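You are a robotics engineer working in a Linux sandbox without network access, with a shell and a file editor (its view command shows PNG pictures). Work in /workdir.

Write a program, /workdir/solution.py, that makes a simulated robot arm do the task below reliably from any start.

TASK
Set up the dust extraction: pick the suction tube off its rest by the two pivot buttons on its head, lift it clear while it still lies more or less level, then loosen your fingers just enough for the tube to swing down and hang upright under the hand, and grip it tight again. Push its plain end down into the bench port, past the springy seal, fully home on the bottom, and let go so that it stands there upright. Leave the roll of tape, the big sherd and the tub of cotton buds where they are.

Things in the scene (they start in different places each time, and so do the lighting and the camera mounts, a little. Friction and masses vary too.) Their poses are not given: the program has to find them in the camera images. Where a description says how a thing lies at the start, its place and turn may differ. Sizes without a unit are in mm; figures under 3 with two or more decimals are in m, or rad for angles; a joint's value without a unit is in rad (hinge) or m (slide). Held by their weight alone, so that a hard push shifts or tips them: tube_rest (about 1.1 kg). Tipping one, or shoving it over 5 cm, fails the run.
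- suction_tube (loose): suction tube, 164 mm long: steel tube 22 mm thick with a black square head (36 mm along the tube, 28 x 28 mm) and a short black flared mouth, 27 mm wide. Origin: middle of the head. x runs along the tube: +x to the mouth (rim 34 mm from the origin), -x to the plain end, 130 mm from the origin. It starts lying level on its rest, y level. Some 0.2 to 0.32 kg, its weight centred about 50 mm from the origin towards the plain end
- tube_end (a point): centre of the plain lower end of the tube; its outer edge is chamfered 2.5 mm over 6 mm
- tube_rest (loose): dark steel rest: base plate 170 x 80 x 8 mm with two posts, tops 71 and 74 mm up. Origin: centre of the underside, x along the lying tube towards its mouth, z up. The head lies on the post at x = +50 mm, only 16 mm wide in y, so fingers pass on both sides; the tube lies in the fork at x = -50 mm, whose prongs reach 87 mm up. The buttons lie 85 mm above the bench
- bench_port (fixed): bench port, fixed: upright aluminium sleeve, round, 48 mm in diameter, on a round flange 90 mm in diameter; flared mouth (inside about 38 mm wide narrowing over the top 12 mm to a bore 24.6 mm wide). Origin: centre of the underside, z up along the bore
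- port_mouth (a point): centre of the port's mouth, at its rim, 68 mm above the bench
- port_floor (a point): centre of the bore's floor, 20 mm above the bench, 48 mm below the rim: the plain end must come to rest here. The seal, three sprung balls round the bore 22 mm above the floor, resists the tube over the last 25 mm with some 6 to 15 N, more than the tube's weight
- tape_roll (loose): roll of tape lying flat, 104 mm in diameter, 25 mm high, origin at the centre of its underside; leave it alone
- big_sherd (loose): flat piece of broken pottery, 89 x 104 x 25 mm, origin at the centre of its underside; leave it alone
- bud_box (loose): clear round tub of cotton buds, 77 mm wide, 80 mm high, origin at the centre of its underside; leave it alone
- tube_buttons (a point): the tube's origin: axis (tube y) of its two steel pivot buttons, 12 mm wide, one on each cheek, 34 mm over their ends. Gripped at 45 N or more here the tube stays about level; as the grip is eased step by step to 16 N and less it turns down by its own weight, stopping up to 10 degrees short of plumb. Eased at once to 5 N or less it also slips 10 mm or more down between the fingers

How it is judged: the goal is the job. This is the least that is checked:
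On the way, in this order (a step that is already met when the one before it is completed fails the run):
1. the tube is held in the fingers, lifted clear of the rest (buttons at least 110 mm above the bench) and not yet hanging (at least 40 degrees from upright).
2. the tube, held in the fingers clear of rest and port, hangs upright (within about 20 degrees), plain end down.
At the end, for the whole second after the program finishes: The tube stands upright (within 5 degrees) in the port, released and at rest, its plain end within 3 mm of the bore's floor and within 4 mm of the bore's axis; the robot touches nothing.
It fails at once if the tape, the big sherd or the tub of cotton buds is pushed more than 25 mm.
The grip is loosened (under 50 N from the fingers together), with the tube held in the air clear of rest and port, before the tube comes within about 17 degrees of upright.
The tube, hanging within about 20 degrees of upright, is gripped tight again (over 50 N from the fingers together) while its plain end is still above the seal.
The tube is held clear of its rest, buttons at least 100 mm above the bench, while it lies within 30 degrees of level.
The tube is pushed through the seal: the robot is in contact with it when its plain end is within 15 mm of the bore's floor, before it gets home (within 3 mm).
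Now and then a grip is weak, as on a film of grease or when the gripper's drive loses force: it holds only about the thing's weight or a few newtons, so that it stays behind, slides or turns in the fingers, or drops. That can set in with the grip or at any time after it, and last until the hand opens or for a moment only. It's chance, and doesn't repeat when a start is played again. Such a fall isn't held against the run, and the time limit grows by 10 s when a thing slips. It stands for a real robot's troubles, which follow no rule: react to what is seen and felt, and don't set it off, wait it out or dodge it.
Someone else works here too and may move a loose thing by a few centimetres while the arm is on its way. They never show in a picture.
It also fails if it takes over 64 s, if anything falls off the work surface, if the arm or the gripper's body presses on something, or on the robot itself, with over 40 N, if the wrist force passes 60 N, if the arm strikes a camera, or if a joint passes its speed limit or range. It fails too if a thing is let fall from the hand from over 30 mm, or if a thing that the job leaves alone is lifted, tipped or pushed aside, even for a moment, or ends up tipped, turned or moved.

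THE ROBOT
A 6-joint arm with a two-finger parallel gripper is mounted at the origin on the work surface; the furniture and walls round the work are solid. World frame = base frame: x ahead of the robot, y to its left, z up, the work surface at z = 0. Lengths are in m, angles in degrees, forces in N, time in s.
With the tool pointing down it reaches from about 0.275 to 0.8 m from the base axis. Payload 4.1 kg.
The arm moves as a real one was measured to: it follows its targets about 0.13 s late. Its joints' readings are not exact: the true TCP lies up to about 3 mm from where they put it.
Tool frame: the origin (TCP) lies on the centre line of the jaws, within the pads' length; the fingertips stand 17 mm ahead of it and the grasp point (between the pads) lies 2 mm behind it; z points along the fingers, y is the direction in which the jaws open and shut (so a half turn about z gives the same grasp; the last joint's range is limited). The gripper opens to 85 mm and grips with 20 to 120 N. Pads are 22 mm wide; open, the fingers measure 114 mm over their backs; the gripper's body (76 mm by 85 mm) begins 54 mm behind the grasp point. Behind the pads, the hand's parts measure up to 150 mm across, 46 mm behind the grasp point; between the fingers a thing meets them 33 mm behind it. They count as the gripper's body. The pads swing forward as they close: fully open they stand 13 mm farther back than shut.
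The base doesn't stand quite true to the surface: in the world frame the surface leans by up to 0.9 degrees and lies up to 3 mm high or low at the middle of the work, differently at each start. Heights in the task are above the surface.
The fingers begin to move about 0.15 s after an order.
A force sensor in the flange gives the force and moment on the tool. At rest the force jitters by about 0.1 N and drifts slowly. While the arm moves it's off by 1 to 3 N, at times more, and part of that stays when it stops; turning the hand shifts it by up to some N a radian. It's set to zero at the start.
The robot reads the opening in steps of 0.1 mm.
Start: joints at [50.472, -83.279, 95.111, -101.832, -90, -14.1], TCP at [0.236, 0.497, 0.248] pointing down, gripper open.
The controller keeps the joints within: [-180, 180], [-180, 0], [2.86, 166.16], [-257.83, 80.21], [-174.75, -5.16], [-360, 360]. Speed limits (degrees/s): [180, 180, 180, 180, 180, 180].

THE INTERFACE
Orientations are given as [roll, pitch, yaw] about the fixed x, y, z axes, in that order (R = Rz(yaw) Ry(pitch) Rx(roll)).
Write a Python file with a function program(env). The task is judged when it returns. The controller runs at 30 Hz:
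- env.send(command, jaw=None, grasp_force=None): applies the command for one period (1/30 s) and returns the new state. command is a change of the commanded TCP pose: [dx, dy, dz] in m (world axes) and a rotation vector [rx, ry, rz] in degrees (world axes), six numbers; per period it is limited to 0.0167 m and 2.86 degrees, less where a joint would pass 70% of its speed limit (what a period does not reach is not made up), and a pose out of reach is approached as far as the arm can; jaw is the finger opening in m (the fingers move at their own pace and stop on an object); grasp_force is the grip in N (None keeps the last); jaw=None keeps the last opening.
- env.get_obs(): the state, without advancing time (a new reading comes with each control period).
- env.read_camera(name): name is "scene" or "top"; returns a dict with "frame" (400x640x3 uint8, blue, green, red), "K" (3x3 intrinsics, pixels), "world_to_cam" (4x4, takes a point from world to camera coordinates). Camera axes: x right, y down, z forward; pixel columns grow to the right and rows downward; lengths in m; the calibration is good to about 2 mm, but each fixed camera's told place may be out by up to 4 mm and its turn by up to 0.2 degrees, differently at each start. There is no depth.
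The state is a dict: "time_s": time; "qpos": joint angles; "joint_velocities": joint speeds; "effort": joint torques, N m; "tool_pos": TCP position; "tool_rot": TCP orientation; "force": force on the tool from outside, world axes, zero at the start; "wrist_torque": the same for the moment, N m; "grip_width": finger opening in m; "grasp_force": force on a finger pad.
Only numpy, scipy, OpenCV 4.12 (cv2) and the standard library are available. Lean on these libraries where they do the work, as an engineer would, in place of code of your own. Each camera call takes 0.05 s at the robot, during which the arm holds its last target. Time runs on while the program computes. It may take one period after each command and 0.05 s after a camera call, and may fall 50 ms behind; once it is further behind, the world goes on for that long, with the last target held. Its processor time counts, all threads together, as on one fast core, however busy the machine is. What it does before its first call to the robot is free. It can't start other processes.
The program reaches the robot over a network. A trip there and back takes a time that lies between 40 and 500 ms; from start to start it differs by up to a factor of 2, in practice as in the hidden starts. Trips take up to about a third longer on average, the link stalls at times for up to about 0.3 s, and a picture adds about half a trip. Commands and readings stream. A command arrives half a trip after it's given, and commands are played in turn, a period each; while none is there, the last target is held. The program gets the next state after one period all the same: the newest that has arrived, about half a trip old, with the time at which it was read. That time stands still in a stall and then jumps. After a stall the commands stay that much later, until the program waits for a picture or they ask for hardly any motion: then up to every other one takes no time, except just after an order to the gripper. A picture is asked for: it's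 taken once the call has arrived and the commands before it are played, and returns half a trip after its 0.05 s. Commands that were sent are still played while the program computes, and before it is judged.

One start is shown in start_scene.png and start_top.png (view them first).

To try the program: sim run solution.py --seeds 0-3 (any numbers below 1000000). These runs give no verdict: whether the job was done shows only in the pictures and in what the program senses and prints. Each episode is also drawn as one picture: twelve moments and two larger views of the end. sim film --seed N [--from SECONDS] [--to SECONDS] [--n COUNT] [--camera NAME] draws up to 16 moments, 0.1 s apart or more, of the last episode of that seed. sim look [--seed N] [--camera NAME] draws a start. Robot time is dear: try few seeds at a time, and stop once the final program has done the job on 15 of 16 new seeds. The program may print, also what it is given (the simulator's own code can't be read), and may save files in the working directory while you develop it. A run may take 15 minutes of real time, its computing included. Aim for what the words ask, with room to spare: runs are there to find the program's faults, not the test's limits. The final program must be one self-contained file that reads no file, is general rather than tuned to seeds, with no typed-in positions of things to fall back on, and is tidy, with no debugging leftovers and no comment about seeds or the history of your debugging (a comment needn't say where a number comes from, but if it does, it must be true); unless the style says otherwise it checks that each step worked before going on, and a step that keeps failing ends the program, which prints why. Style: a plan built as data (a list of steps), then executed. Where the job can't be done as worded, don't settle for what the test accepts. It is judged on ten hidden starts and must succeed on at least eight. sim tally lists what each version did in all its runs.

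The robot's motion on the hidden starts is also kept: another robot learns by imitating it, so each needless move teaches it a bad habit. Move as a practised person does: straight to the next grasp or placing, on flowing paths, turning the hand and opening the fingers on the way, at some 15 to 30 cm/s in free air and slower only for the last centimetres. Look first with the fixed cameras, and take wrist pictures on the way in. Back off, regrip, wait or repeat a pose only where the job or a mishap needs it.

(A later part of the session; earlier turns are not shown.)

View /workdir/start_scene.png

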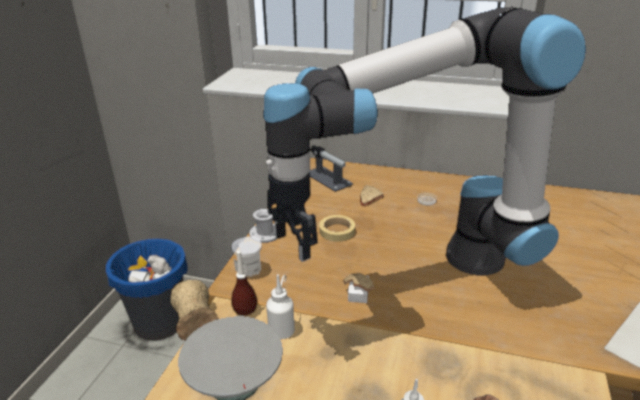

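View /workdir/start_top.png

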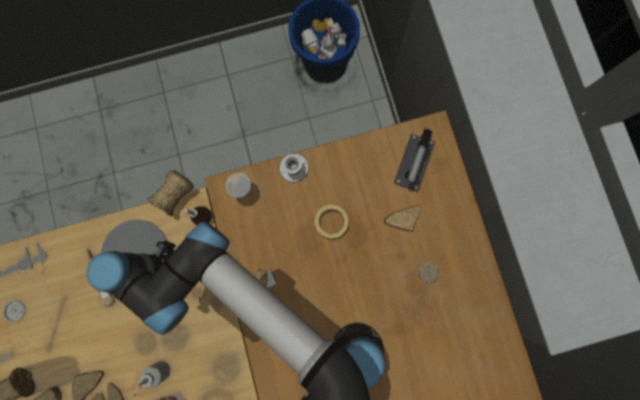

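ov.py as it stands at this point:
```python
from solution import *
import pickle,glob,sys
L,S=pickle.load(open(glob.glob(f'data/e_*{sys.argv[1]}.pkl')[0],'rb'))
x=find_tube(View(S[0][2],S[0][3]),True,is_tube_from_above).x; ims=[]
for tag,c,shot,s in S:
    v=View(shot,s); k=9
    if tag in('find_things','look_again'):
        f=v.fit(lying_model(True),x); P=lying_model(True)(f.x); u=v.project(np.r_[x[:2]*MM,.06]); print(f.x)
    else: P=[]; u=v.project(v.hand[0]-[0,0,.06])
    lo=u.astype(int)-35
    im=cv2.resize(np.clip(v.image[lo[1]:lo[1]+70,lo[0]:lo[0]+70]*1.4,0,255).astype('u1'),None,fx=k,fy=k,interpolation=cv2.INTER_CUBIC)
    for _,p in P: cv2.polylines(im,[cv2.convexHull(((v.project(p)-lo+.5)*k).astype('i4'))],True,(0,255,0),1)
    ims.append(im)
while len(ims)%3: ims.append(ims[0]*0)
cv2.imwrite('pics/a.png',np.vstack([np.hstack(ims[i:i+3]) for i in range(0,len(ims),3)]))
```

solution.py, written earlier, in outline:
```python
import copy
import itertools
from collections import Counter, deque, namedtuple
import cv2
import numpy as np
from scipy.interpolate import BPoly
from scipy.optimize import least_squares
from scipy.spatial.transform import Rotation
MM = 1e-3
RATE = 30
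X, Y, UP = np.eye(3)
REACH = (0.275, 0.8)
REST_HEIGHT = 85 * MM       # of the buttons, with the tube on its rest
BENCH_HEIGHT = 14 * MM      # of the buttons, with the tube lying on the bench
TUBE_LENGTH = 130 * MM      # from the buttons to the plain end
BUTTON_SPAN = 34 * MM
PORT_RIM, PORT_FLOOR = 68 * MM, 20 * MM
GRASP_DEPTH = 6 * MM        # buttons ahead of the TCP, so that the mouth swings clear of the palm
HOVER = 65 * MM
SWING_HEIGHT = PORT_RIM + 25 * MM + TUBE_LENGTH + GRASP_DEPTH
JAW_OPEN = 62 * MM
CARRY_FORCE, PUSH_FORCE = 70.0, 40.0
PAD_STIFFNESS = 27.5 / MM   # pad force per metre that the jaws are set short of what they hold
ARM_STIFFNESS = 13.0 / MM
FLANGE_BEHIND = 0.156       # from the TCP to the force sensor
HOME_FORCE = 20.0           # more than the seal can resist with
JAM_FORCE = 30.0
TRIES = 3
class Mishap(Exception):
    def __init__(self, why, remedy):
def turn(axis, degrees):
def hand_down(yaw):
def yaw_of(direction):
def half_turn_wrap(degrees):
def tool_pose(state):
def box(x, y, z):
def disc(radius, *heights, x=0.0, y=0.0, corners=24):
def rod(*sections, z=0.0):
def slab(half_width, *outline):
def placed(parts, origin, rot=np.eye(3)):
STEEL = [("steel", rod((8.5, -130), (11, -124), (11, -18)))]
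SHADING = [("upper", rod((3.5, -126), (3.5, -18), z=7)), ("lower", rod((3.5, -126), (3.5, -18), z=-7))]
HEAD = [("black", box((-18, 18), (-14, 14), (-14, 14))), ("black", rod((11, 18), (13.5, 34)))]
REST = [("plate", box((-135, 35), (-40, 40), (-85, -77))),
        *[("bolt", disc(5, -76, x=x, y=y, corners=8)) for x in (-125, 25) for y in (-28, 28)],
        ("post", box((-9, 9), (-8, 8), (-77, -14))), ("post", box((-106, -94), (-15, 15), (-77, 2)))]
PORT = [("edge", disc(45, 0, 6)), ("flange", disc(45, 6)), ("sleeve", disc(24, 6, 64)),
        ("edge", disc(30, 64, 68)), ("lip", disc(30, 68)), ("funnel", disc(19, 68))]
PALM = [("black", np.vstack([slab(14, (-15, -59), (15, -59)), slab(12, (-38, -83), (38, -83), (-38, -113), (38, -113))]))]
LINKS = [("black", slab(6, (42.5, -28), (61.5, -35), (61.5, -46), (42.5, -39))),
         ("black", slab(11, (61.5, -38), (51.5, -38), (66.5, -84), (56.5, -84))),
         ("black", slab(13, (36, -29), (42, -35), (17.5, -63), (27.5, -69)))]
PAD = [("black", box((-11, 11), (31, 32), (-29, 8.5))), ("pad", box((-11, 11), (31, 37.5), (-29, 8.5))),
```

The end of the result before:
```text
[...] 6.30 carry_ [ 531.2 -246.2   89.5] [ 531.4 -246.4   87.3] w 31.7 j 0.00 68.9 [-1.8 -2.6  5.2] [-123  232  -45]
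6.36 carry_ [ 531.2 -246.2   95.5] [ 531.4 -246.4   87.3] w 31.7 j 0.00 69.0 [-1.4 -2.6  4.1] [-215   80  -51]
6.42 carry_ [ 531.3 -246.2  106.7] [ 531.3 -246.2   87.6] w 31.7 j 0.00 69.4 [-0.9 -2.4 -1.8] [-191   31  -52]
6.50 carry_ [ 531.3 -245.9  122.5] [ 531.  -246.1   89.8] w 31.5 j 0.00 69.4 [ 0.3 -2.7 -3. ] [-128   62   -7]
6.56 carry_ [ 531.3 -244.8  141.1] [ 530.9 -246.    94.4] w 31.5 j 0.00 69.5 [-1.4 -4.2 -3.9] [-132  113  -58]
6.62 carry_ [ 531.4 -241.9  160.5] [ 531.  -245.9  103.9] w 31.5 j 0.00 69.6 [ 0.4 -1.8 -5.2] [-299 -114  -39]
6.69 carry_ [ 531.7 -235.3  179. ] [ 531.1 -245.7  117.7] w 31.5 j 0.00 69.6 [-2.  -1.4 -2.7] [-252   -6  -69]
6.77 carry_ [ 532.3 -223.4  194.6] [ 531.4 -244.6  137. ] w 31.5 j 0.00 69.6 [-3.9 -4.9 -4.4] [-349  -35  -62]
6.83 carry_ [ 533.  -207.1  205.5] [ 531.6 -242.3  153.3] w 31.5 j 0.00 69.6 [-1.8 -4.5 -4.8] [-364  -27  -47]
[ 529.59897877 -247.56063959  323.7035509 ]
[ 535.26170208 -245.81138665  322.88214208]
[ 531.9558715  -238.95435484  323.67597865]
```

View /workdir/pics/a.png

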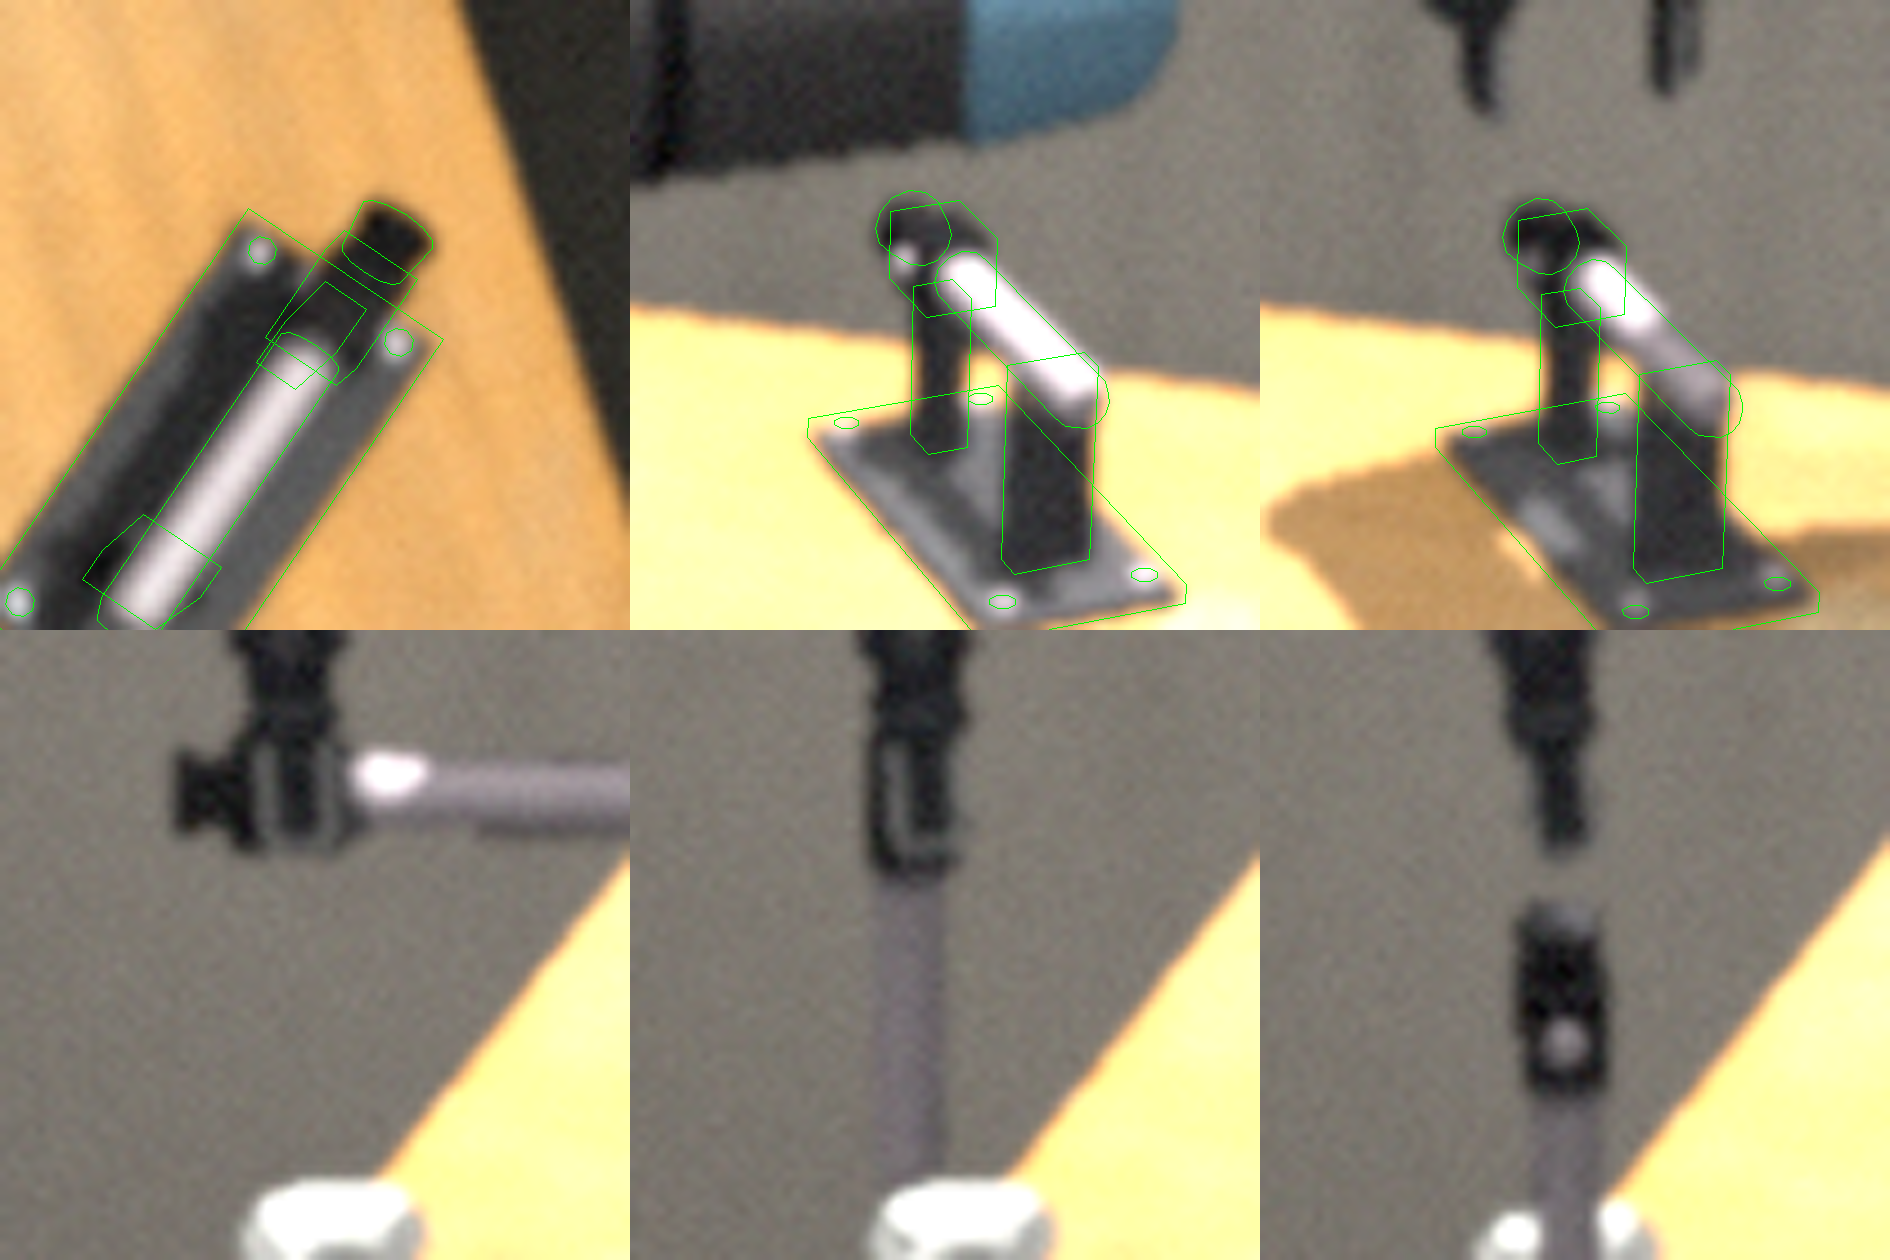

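```bash
cd /workdir; cat > t10.py <<'E'
import solution as S_
from solution import *
import pickle,glob,time,sys
np.set_printoptions(precision=1,suppress=True,legacy='1.25',linewidth=200)
D=[np.load(f'data/s{i}.npz') for i in range(12)]
def G(v,g): v.image=(130*(v.image/130)**g/g).astype('f4'); return v
def m(x):
    e=x[3]; f=x[4]
    R=[("plate", box((-135-e, 35+e), (-40-e, 40+e), (-85+f, -77)))]+REST[1:]
    return placed(R+STEEL+HEAD,np.r_[x[:2]*MM,.085],turn(UP,x[2]))
for g in (1,1.6,2.2):
  print(g)
  for fn in sorted(glob.glob('data/e_*'))[6:14]:
    L,S=pickle.load(open(fn,'rb'))
    d=[d for d in D if np.allclose(d['topT'],S[0][2]['world_to_cam'])][0]
    t=View(S[0][2],S[0][3]); x=find_tube(t,True,is_tube_from_above).x
    v0=G(View(dict(frame=d['scene0'],K=d['sceneK'],world_to_cam=d['sceneT']),S[0][3]),g); v=G(View(S[1][2],S[1][3]),g); G(t,g)
    a=v0.fit(lying_model(True),x); b=v.fit(lying_model(True),x)
    sp=np.array([99,99,99,9,.1])
    print(t.fit(m,np.r_[x,0,0],sp).x[3:4],v.fit(m,np.r_[b.x,0,0],np.array([99,99,99,9,9])).x[3:],b.x-x,round(b.match,2),(b.x-a.x) if a.shown>.5 else '')
E
OMP_NUM_THREADS=1 python3 t10.py
```

```text
1
[-1.5] [-5.7 -1.5] [1.3 3.7 1. ] 0.95 [-3.   2.4  1.2]
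[-2.6] [-1.9 -1.2] [-7.4  7.7  0.4] 0.88 
[-2.6] [-5.7 -3.6] [-0.1  6.9  1.6] 0.92 [-1.5  2.3  1.8]
[-2.1] [-1.7 -7.8] [-7.4 -4.1  0.8] 0.87 
[-1.8] [-5.9 -6.8] [ 1.8  9.5 -0.1] 0.9 [-4.4  7.5  0.3]
[-0.2] [-1.9 -2.5] [-8.8  5.4  0.5] 0.97 [-1.9  1.9  0.3]
[-0.5] [-2.8 -1.5] [ 7.3 -2.4  1.6] 0.96 
[-1.7] [-1.8 -5. ] [ 9.5 -4.2  1.1] 0.88 
1.6
[-0.8] [-3.4 -2.6] [1.  4.7 1.4] 0.97 [-3.2  3.5  1.9]
[-1.4] [-1.1 -0.9] [-7.7  7.7  0.3] 0.91 
[-2.4] [-4.7 -3.4] [0.8 5.4 0.2] 0.94 [ 0.1 -0.2  0.1]
[-1.1] [ -1.8 -13.6] [-8.2 -3.7  0.6] 0.88 
[-0.7] [ -7.3 -10.8] [ 1.2 10.4 -0.1] 0.91 [-4.3  7.6  0.4]
[0.] [-1.2 -2.2] [-9.1  6.3  0.6] 0.98 [-2.   2.2  0.2]
[-0.1] [-1.9 -1.2] [ 7.  -2.   1.7] 0.98 
[-0.6] [-1.4 -6.4] [ 9.2 -5.1  0.6] 0.9 
2.2
[-0.3] [-2.  -3.2] [1.5 4.5 1.2] 0.98 [-2.3  3.3  2. ]
[0.] [-0.6 -1.5] [-8.2  8.4  0.3] 0.92 
[-0.7] [-3.7 -3.3] [-0.3  6.6  0.8] 0.95 [-0.9  1.3  0.8]
[0.] [ -1.6 -17.5] [-8.1 -3.   0.9] 0.88 
[-0.1] [-5.1 -9. ] [ 2.2 10.8  0.6] 0.92 [-3.2  6.9  0.7]
[0.] [-0.7 -2.2] [-8.8  6.4  0.7] 0.99 [-1.9  1.4  0.2]
[0.2] [-0.1  0. ] [ 6.8 -1.8  1.6] 0.98 
[-0.6] [ -1.1 -11.3] [ 8.5 -4.   0.8] 0.91
```

```bash
cd /workdir; sim run dev.py --seeds 8-17 | grep -v -e drawn -e printed
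```

```text
seed 8: ran (16.87 s, 0.88 s of it while the program computed)
  peaks (forces smoothed over 0.04 s; joint_speed as a share of its limit): {'wrist_N': 29.02, 'joint_speed': 0.21}
    DBG top True <[570.9 240.1  26.4] m0.96 s1.00 pl60/0.45 st164/1.24 bl38/0.29>
    DBG hand [-1.1184 -1.7047] tube [ 4.7213 -4.0809 -3.2872] <[575.6 236.   23.1] m0.84 s0.99 pl74/0.57 st126/0.96 bl55/0.55>
    DBG other <[575.2 236.8  23.6] m0.84 s0.99 pl75/0.57 st126/0.96 bl54/0.54>
    DBG port [0.7149 0.74  ] 0.9504494350400383 1.0
    DBG early <[572.5 240.6  25.9] m0.82 s0.53 pl102/0.59 st208/1.74 bl64/0.58>
    DBG misfit 5.360962126074741
    DBG places {'port': array([ 0.5458, -0.1021, -0.0003]), 'tube': array([0.5721, 0.2395, 0.0022])} 26.377216564259133
    DBG mouth -0.7763834
    DBG onset 12.940402328968048 2.500619314432235
    DBG upright <[-2.3 11.  -0.9] m0.98 s0.53 st112/0.88 bl-90/-0.80> 9.023817
    DBG home -0.0004750884293119699 21.151376839524723 [-0.0009  0.003   0.0195]
    DBG upright <[ 0.5  3.  -0.2] m0.96 s0.58 st109/0.73 bl51/0.46> 37.12972
    The tube stands in the port.
    LOG 1799214570887575786
seed 9: ran (16.21 s, 0.71 s of it while the program computed)
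  peaks (forces smoothed over 0.04 s; joint_speed as a share of its limit): {'wrist_N': 25.54, 'joint_speed': 0.23}
    DBG top True <[ 542.  -194.3   -4.2] m0.95 s1.00 pl55/0.45 st143/1.20 bl33/0.28>
    DBG hand [0.7004 1.0073] tube [-3.1917  0.565   0.6775] <[ 538.8 -193.8   -3.5] m0.96 s1.00 pl73/0.45 st114/0.86 bl49/0.37>
    DBG port [-6.4096  2.8572] 0.8434317509853518 1.0
    DBG early <[ 539.5 -195.    -3.5] m0.93 s1.00 pl94/0.51 st183/1.31 bl60/0.44>
    DBG misfit 0.05704103070367683
    DBG places {'port': array([ 0.5265,  0.1649, -0.0018]), 'tube': array([ 0.5393, -0.1945, -0.0002])} -4.173921485783264
    DBG mouth -1.0724418
    DBG onset 15.05810022354126 2.916599287863811
    DBG upright <[-3.4  7.   8. ] m0.93 s0.50 st102/0.93 bl-70/-0.71> 5.5463324
    DBG home 0.001330665791380744 21.560961599850078 [-0.0009  0.0024  0.0213]
    DBG upright <[ 3.   1.7 -0.5] m0.92 s0.58 st101/0.71 bl37/0.36> 53.425457
    The tube stands in the port.
    LOG 1799214571520503319
seed 10: ran (17.52 s, 0.68 s of it while the program computed)
  peaks (forces smoothed over 0.04 s; joint_speed as a share of its limit): {'wrist_N': 26.24, 'joint_speed': 0.46}
    DBG top True <[601.8  99.4 327.9] m0.95 s1.00 pl70/0.59 st133/1.10 bl40/0.30>
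    DBG hand [ 0.362  -0.4573] tube [ 0.851   0.4537 -0.2261] <[602.7  99.9 327.7] m0.90 s1.00 pl70/0.65 st103/0.81 bl72/0.67>
    DBG port [-1.5588  5.8182] 0.8806329685471115 1.0
    DBG early <[601.8  99.4 327.9] m0.00 s0.00 >
    DBG misfit 0.666904561858403
    DBG places {'port': array([ 0.5715, -0.1864, -0.0015]), 'tube': array([0.6022, 0.1003, 0.0003])} 327.9164717816209
    DBG mouth -0.6161194
    DBG onset 15.418062508106232 3.070104513540854
    DBG upright <[-5.1  8.   4.3] m0.75 s0.52 st112/1.06 bl-58/-0.54> 6.084093
    DBG home -0.007838234167598657 21.256859981628022 [ 0.0008 -0.0003  0.0122]
    DBG upright <[ 1.4  2.3 -1. ] m0.93 s0.57 st122/1.16 bl58/0.55> 7.1773005
    The tube stands in the port.
    LOG 1799214581837359868
seed 11: ran (15.65 s, 0.8 s of it while the program computed)
  peaks (forces smoothed over 0.04 s; joint_speed as a share of its limit): {'wrist_N': 31.0, 'joint_speed': 0.61}
    DBG top True <[529.7  39.8 315.2] m0.90 s1.00 pl51/0.55 st139/1.39 bl23/0.22>
    DBG hand [ 0.9563 -0.1973] tube [3.0865 5.0468 0.0578] <[532.8  44.9 315.2] m0.85 s1.00 pl65/0.62 st154/1.49 bl71/0.64>
    DBG port [3.4766 3.7653] 0.747622321911849 1.0
    DBG early <[531.3  43.8 314.8] m0.97 s0.11 pl59/0.56 st26/0.27 bl0/0.00>
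    DBG misfit 0.5409057499069834
    DBG places {'port': array([ 0.4077, -0.1529, -0.0005]), 'tube': array([ 0.5333,  0.0426, -0.0009])} 315.1850880227547
    DBG mouth -1.3506372
    DBG onset 13.665284514427185 2.6322308572970896
    DBG upright <[-1.  10.7 -5.4] m0.97 s0.53 st112/1.03 bl-120/-1.09> 16.05664
    DBG home -0.003135905808703515 24.417774911611687 [ 0.0009 -0.0032  0.0169]
    DBG upright <[0.2 3.5 1.3] m0.91 s0.59 st109/1.07 bl41/0.38> 10.626031
    The tube stands in the port.
    LOG 1799214571478203988
seed 12: ran (17.53 s, 0.76 s of it while the program computed)
  peaks (forces smoothed over 0.04 s; joint_speed as a share of its limit): {'wrist_N': 29.26, 'joint_speed': 0.42}
    DBG top True <[ 537.7 -241.3  334.1] m0.94 s1.00 pl58/0.48 st151/1.27 bl35/0.30>
    DBG hand [ 1.03   -0.9656] tube [ 3.13   -2.4211  0.9706] <[ 540.8 -243.7  335.1] m0.94 s1.00 pl71/0.60 st113/1.06 bl52/0.61>
    DBG port [-0.7702  0.448 ] 0.8952436200301189 1.0
    DBG early <[ 541.8 -246.7  334.7] m0.93 s0.93 pl93/0.56 st168/1.43 bl98/0.94>
    DBG misfit 0.7777268502875805
    DBG places {'port': array([ 0.4229,  0.3115, -0.0007]), 'tube': array([ 0.5382, -0.2411,  0.0012])} 334.1042073964238
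    DBG mouth -0.56064963
    DBG onset 10.072625072080395 2.500619314432235
    DBG upright <[-1.7  2.9 -7.7] m0.99 s0.47 st80/0.52 bl1/0.01> 91.946396
    DBG home 0.0014059353878211056 21.31453738988008 [-0.0004  0.0008  0.0214]
    DBG upright <[ 1.   0.7 -1.1] m0.98 s0.52 st80/0.49 bl36/0.21> 34.289497
    The tube stands in the port.
    LOG 1799214587928072374
seed 13: ran (15.8 s, 0.72 s of it while the program computed)
  peaks (forces smoothed over 0.04 s; joint_speed as a share of its limit): {'wrist_N': 25.15, 'joint_speed': 0.44}
    DBG top True <[586.5   4.6 332.8] m0.94 s1.00 pl68/0.60 st141/1.24 bl46/0.41>
    DBG hand [ 1.2424 -0.9454] tube [-1.7166  3.3655  0.2185] <[584.7   8.  333. ] m0.96 s1.00 pl54/0.46 st110/0.76 bl46/0.40>
    DBG port [-1.8116  3.3024] 0.9348872963736787 1.0
    DBG early <[582.3   5.  330.1] m0.93 s0.05 pl85/0.53 st0/0.00 bl0/0.00>
    DBG misfit 0.019855361883226175
    DBG places {'port': array([ 0.5555,  0.2037, -0.0011]), 'tube': array([ 0.5862,  0.0058, -0.001 ])} 332.8171006302785
    DBG mouth -1.1222711
    DBG onset 14.185634404420853 2.7707693234706205
    DBG upright <[ 2.   6.5 -6.9] m0.62 s0.49 st90/1.04 bl1/0.01> 3.4679904
    DBG home 0.003081165837051574 21.48276299284399 [-0.0024  0.0007  0.0231]
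    DBG upright <[-1.5  1.8  1.3] m0.91 s0.58 st91/1.07 bl31/0.36> 2.227702
    The tube stands in the port.
    LOG 1799214587249329489
seed 14: ran (19.72 s, 2.23 s of it while the program computed)
  peaks (forces smoothed over 0.04 s; joint_speed as a share of its limit): {'wrist_N': 1.71, 'joint_speed': 0.21}
    DBG top True <[562.6 -29.1  24.1] m0.96 s1.00 pl53/0.43 st142/1.12 bl31/0.28>
    DBG hand [-1.0934  0.2983] tube [ 1.7448 -6.2154 -0.8228] <[564.3 -35.3  23.3] m0.69 s1.00 pl101/0.87 st104/0.71 bl55/0.42>
    DBG other None
    Could not look again from the side: the tube is no longer where it was.
    DBG top True <[562.4 -29.5  24. ] m0.96 s1.00 pl53/0.43 st143/1.13 bl31/0.28>
    DBG hand [-0.0512  0.0303] tube [ 1.9421 -6.1185 -0.7452] <[564.3 -35.6  23.3] m0.69 s1.00 pl100/0.87 st104/0.71 bl55/0.41>
    DBG other None
    Could not look again from the side: the tube is no longer where it was.
    DBG top True <[562.5 -29.4  24. ] m0.96 s1.00 pl53/0.43 st143/1.13 bl31/0.28>
    DBG hand [ 0.0149 -0.0151] tube [ 1.8325 -6.0402 -0.7505] <[564.3 -35.5  23.3] m0.69 s1.00 pl100/0.87 st104/0.71 bl55/0.42>
    DBG other None
    Could not look again from the side: the tube is no longer where it was.
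    Giving up.
    LOG 1799214589665497127
seed 15: ran (15.97 s, 0.88 s of it while the program computed)
  peaks (forces smoothed over 0.04 s; joint_speed as a share of its limit): {'wrist_N': 23.08, 'joint_speed': 0.45}
    DBG top True <[580.8 166.4 317.7] m0.95 s1.00 pl76/0.58 st160/1.26 bl52/0.42>
    DBG hand [1.8399 0.5295] tube [ 6.7038 -3.3464  1.865 ] <[587.5 163.  319.6] m0.78 s1.00 pl68/0.59 st131/0.95 bl59/0.65>
    DBG other <[587.1 163.1 319.2] m0.77 s1.00 pl68/0.59 st130/0.95 bl59/0.66>
    DBG port [-3.6015 11.0818] 0.9341338667096794 1.0
    DBG early <[583.9 164.6 319. ] m0.74 s0.33 pl96/0.61 st0/0.00 bl0/0.00>
    DBG misfit 6.417878551853714
    DBG places {'port': array([ 0.5709, -0.2039, -0.0037]), 'tube': array([0.5825, 0.1677, 0.0031])} 317.7203456033528
    DBG mouth -1.1751449
    DBG onset 18.416280448436737 3.580818794040944
    DBG upright <[-7.2 11.9  2.1] m0.64 s0.53 st102/1.16 bl-157/-1.81> 7.4581704
    DBG home -0.0020677601786649596 20.80557853826086 [ 0.0024 -0.0026  0.0179]
    DBG upright <[2.  4.  0.1] m0.90 s0.58 st111/1.27 bl34/0.38> 3.1555989
    The tube stands in the port.
    LOG 1799214599320375853
seed 16: ran (16.57 s, 0.73 s of it while the program computed)
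  peaks (forces smoothed over 0.04 s; joint_speed as a share of its limit): {'wrist_N': 27.67, 'joint_speed': 0.37}
    DBG top True <[ 623.8 -223.6  323.8] m0.95 s1.00 pl59/0.47 st152/1.21 bl38/0.31>
    DBG hand [0.3406 1.0849] tube [ 4.8305  0.6424 -0.0643] <[ 628.7 -223.   323.8] m0.97 s1.00 pl53/0.38 st97/0.93 bl45/0.51>
    DBG port [2.9584 4.9355] 0.8973389919237812 1.0
    DBG early <[ 627.6 -222.1  323.4] m0.96 s0.78 pl84/0.47 st174/1.34 bl-232/-1.61>
    DBG misfit 0.19356275107020204
    DBG places {'port': array([ 0.4227,  0.2588, -0.0014]), 'tube': array([ 0.6268, -0.2211,  0.0009])} 323.8146357045424
    DBG mouth -1.1818731
    DBG onset 12.220539003610611 2.500619314432235
    DBG upright <[ 0.8  3.8 -3.7] m0.99 s0.48 st90/0.53 bl0/0.00> 77.911896
    DBG home 0.003529677600341844 23.142371215753535 [-0.0015  0.0035  0.0235]
    DBG upright <[-0.8 -1.7 -0. ] m0.97 s0.54 st86/0.51 bl35/0.20> 61.272896
    The tube stands in the port.
    LOG 1799214603546782196
seed 17: ran (15.41 s, 0.78 s of it while the program computed)
  peaks (forces smoothed over 0.04 s; joint_speed as a share of its limit): {'wrist_N': 27.05, 'joint_speed': 0.37}
    DBG top True <[597.1 110.  347.7] m0.96 s1.00 pl51/0.51 st110/1.09 bl37/0.34>
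    DBG hand [-1.6287 -0.4984] tube [ 3.9299 -1.1578  1.0069] <[601.1 108.8 348.7] m0.95 s1.00 pl65/0.47 st108/0.74 bl50/0.43>
    DBG port [0.3261 2.0279] 0.8748612268853034 1.0
    DBG early <[600.5 110.1 343.5] m0.93 s0.03 pl84/0.73 st0/0.00 bl98/0.83>
    DBG misfit 1.3531855658575074
    DBG places {'port': array([ 0.4515, -0.1604, -0.0005]), 'tube': array([0.5987, 0.1108, 0.0011])} 347.68766315043314
    DBG mouth -1.1611347
    DBG onset 16.413446366786957 3.2316889616219515
    DBG upright <[-1.5  8.2  3.9] m0.95 s0.51 st114/0.94 bl-7/-0.06> 9.636122
    DBG home -0.0023659268920476068 21.903705121428708 [ 0.0016 -0.0027  0.0176]
    DBG upright <[ 0.6  2.7 -0.4] m0.94 s0.58 st115/0.99 bl40/0.35> 24.19938
    The tube stands in the port.
    LOG 1799214602608192254
10 run
```

```bash
cd /workdir; cat > t11.py <<'E'
import solution as S_
from solution import *
import pickle,glob,time,sys
np.set_printoptions(precision=1,suppress=True,legacy='1.25',linewidth=200)
D=[np.load(f'data/s{i}.npz') for i in range(12)]
cases={}
for fn in sorted(glob.glob('data/e_*'))[6:]:
    L,S=pickle.load(open(fn,'rb'))
    if S[1][0]!='find_things':
        d=[d for d in D if np.allclose(d['topT'],S[0][2]['world_to_cam'])][0]
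        S.insert(1,('','scene',dict(frame=d['scene0'],K=d['sceneK'],world_to_cam=d['sceneT']),S[0][3]))
    t=View(S[0][2],S[0][3]); cases[S[0][2]['world_to_cam'][0,3]]=(S,find_tube(t,True,is_tube_from_above).x,find_port(t).x)
pickle.dump(cases,open('data/cases.pkl','wb'))
def G(sh,st,g,wl,wc):
    v=View(sh,st); a=(130*(v.image/130)**g/g); m=a.mean(2,keepdims=True); v.image=(wl*m+wc*(a-m)).astype('f4'); return v
R0=list(REST)
R1=[("post", box((-135, 35), (-40, 40), (-85, -77))),("plate", box((-135, 35), (-40, 40), (-77,)))]+REST[1:]
for name,R in(('plain',R0),('side',R1)):
 S_.REST=R
 for cfg in((1,1,1),(2.2,1,1),(2.2,.5,2),(2.2,.25,2),(1.5,.4,2)):
  e=[];m=[];d=[];dp=[];mp=[]
  for S,x,p in cases.values():
    t,v0,v=(G(*S[i][2:],*cfg) for i in range(3)); x=t.fit(lying_model(True),x).x; p=t.fit(port_model,p).x
    a=v0.fit(lying_model(True),x); b=v.fit(lying_model(True),x); q=v.fit(port_model,p); u=(v.eye-np.r_[x[:2]*MM,0])[:2]; u/=np.linalg.norm(u); M=np.array([u,[-u[1],u[0]]])
    if a.shown>.75: e.append(M@(b.x-a.x)[:2])
    m.append(b.match); mp.append(q.match); d.append(np.r_[M@((b.x-x)[:2]-(q.x-p)),b.x[2]-x[2]])
  print(name,cfg,'hover-early',np.mean(e,0),np.sqrt(np.mean(np.square(e),0)),'tube-port',np.mean(d,0),np.std(d,0),'match',(np.sort(m)[:3]*100),np.sort(mp)[:2]*100)
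E
OMP_NUM_THREADS=1 python3 t11.py; python3 ov.py 97127 >/dev/null
```

View /workdir/pics/a.png

```text
plain (1, 1, 1) hover-early [ 2.6 -0. ] [3.9 0.5] tube-port [-1.4  0.   0.4] [6.2 1.3 1.1] match [68.4 77.8 83.5] [74.9 84.2]
plain (2.2, 1, 1) hover-early [1.9 0.1] [3.4 0.5] tube-port [-2.4 -0.3  0.2] [10.1  1.5  2.1] match [69.5 83.4 88.3] [65.5 80.7]
plain (2.2, 0.5, 2) hover-early [ 2.2 -0.1] [3.6 0.3] tube-port [-0.7 -0.2  0.4] [6.8 1.1 1. ] match [91.7 93.2 95.7] [87.5 91.5]
plain (2.2, 0.25, 2) hover-early [ 2.4 -0.2] [4.  0.4] tube-port [ 0.1 -0.   0.5] [6.4 0.8 0.7] match [96.6 96.9 98. ] [95.1 96.6]
plain (1.5, 0.4, 2) hover-early [2.3 0.1] [3.5 0.3] tube-port [-0.6 -0.   0.2] [6.3 1.  0.9] match [92.4 93.7 95.6] [93.4 94.6]
side (1, 1, 1) hover-early [ 2.8 -0.1] [3.5 0.5] tube-port [-2.2 -0.   0.3] [5.9 1.3 1.2] match [67.1 76.2 83.4] [74.9 84.2]
side (2.2, 1, 1) hover-early [ 3.1 -0.1] [3.8 0.7] tube-port [-2.7 -0.2  0.2] [10.1  1.4  2.3] match [68.  83.5 88.4] [65.5 80.7]
side (2.2, 0.5, 2) hover-early [ 2.4 -0.2] [3.5 0.4] tube-port [-0.9 -0.2  0.4] [7.2 1.1 1. ] match [91.3 93.3 95.5] [87.5 91.5]
side (2.2, 0.25, 2) hover-early [2.4 0.1] [3.9 0.4] tube-port [0.1 0.1 0.4] [6.5 0.7 0.8] match [96.5 96.7 98. ] [95.1 96.6]
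side (1.5, 0.4, 2) hover-early [ 2.8 -0.2] [4.4 0.4] tube-port [-0.5 -0.2  0.4] [6.3 0.9 0.8] match [92.1 93.3 95.2] [93.4 94.6]
```

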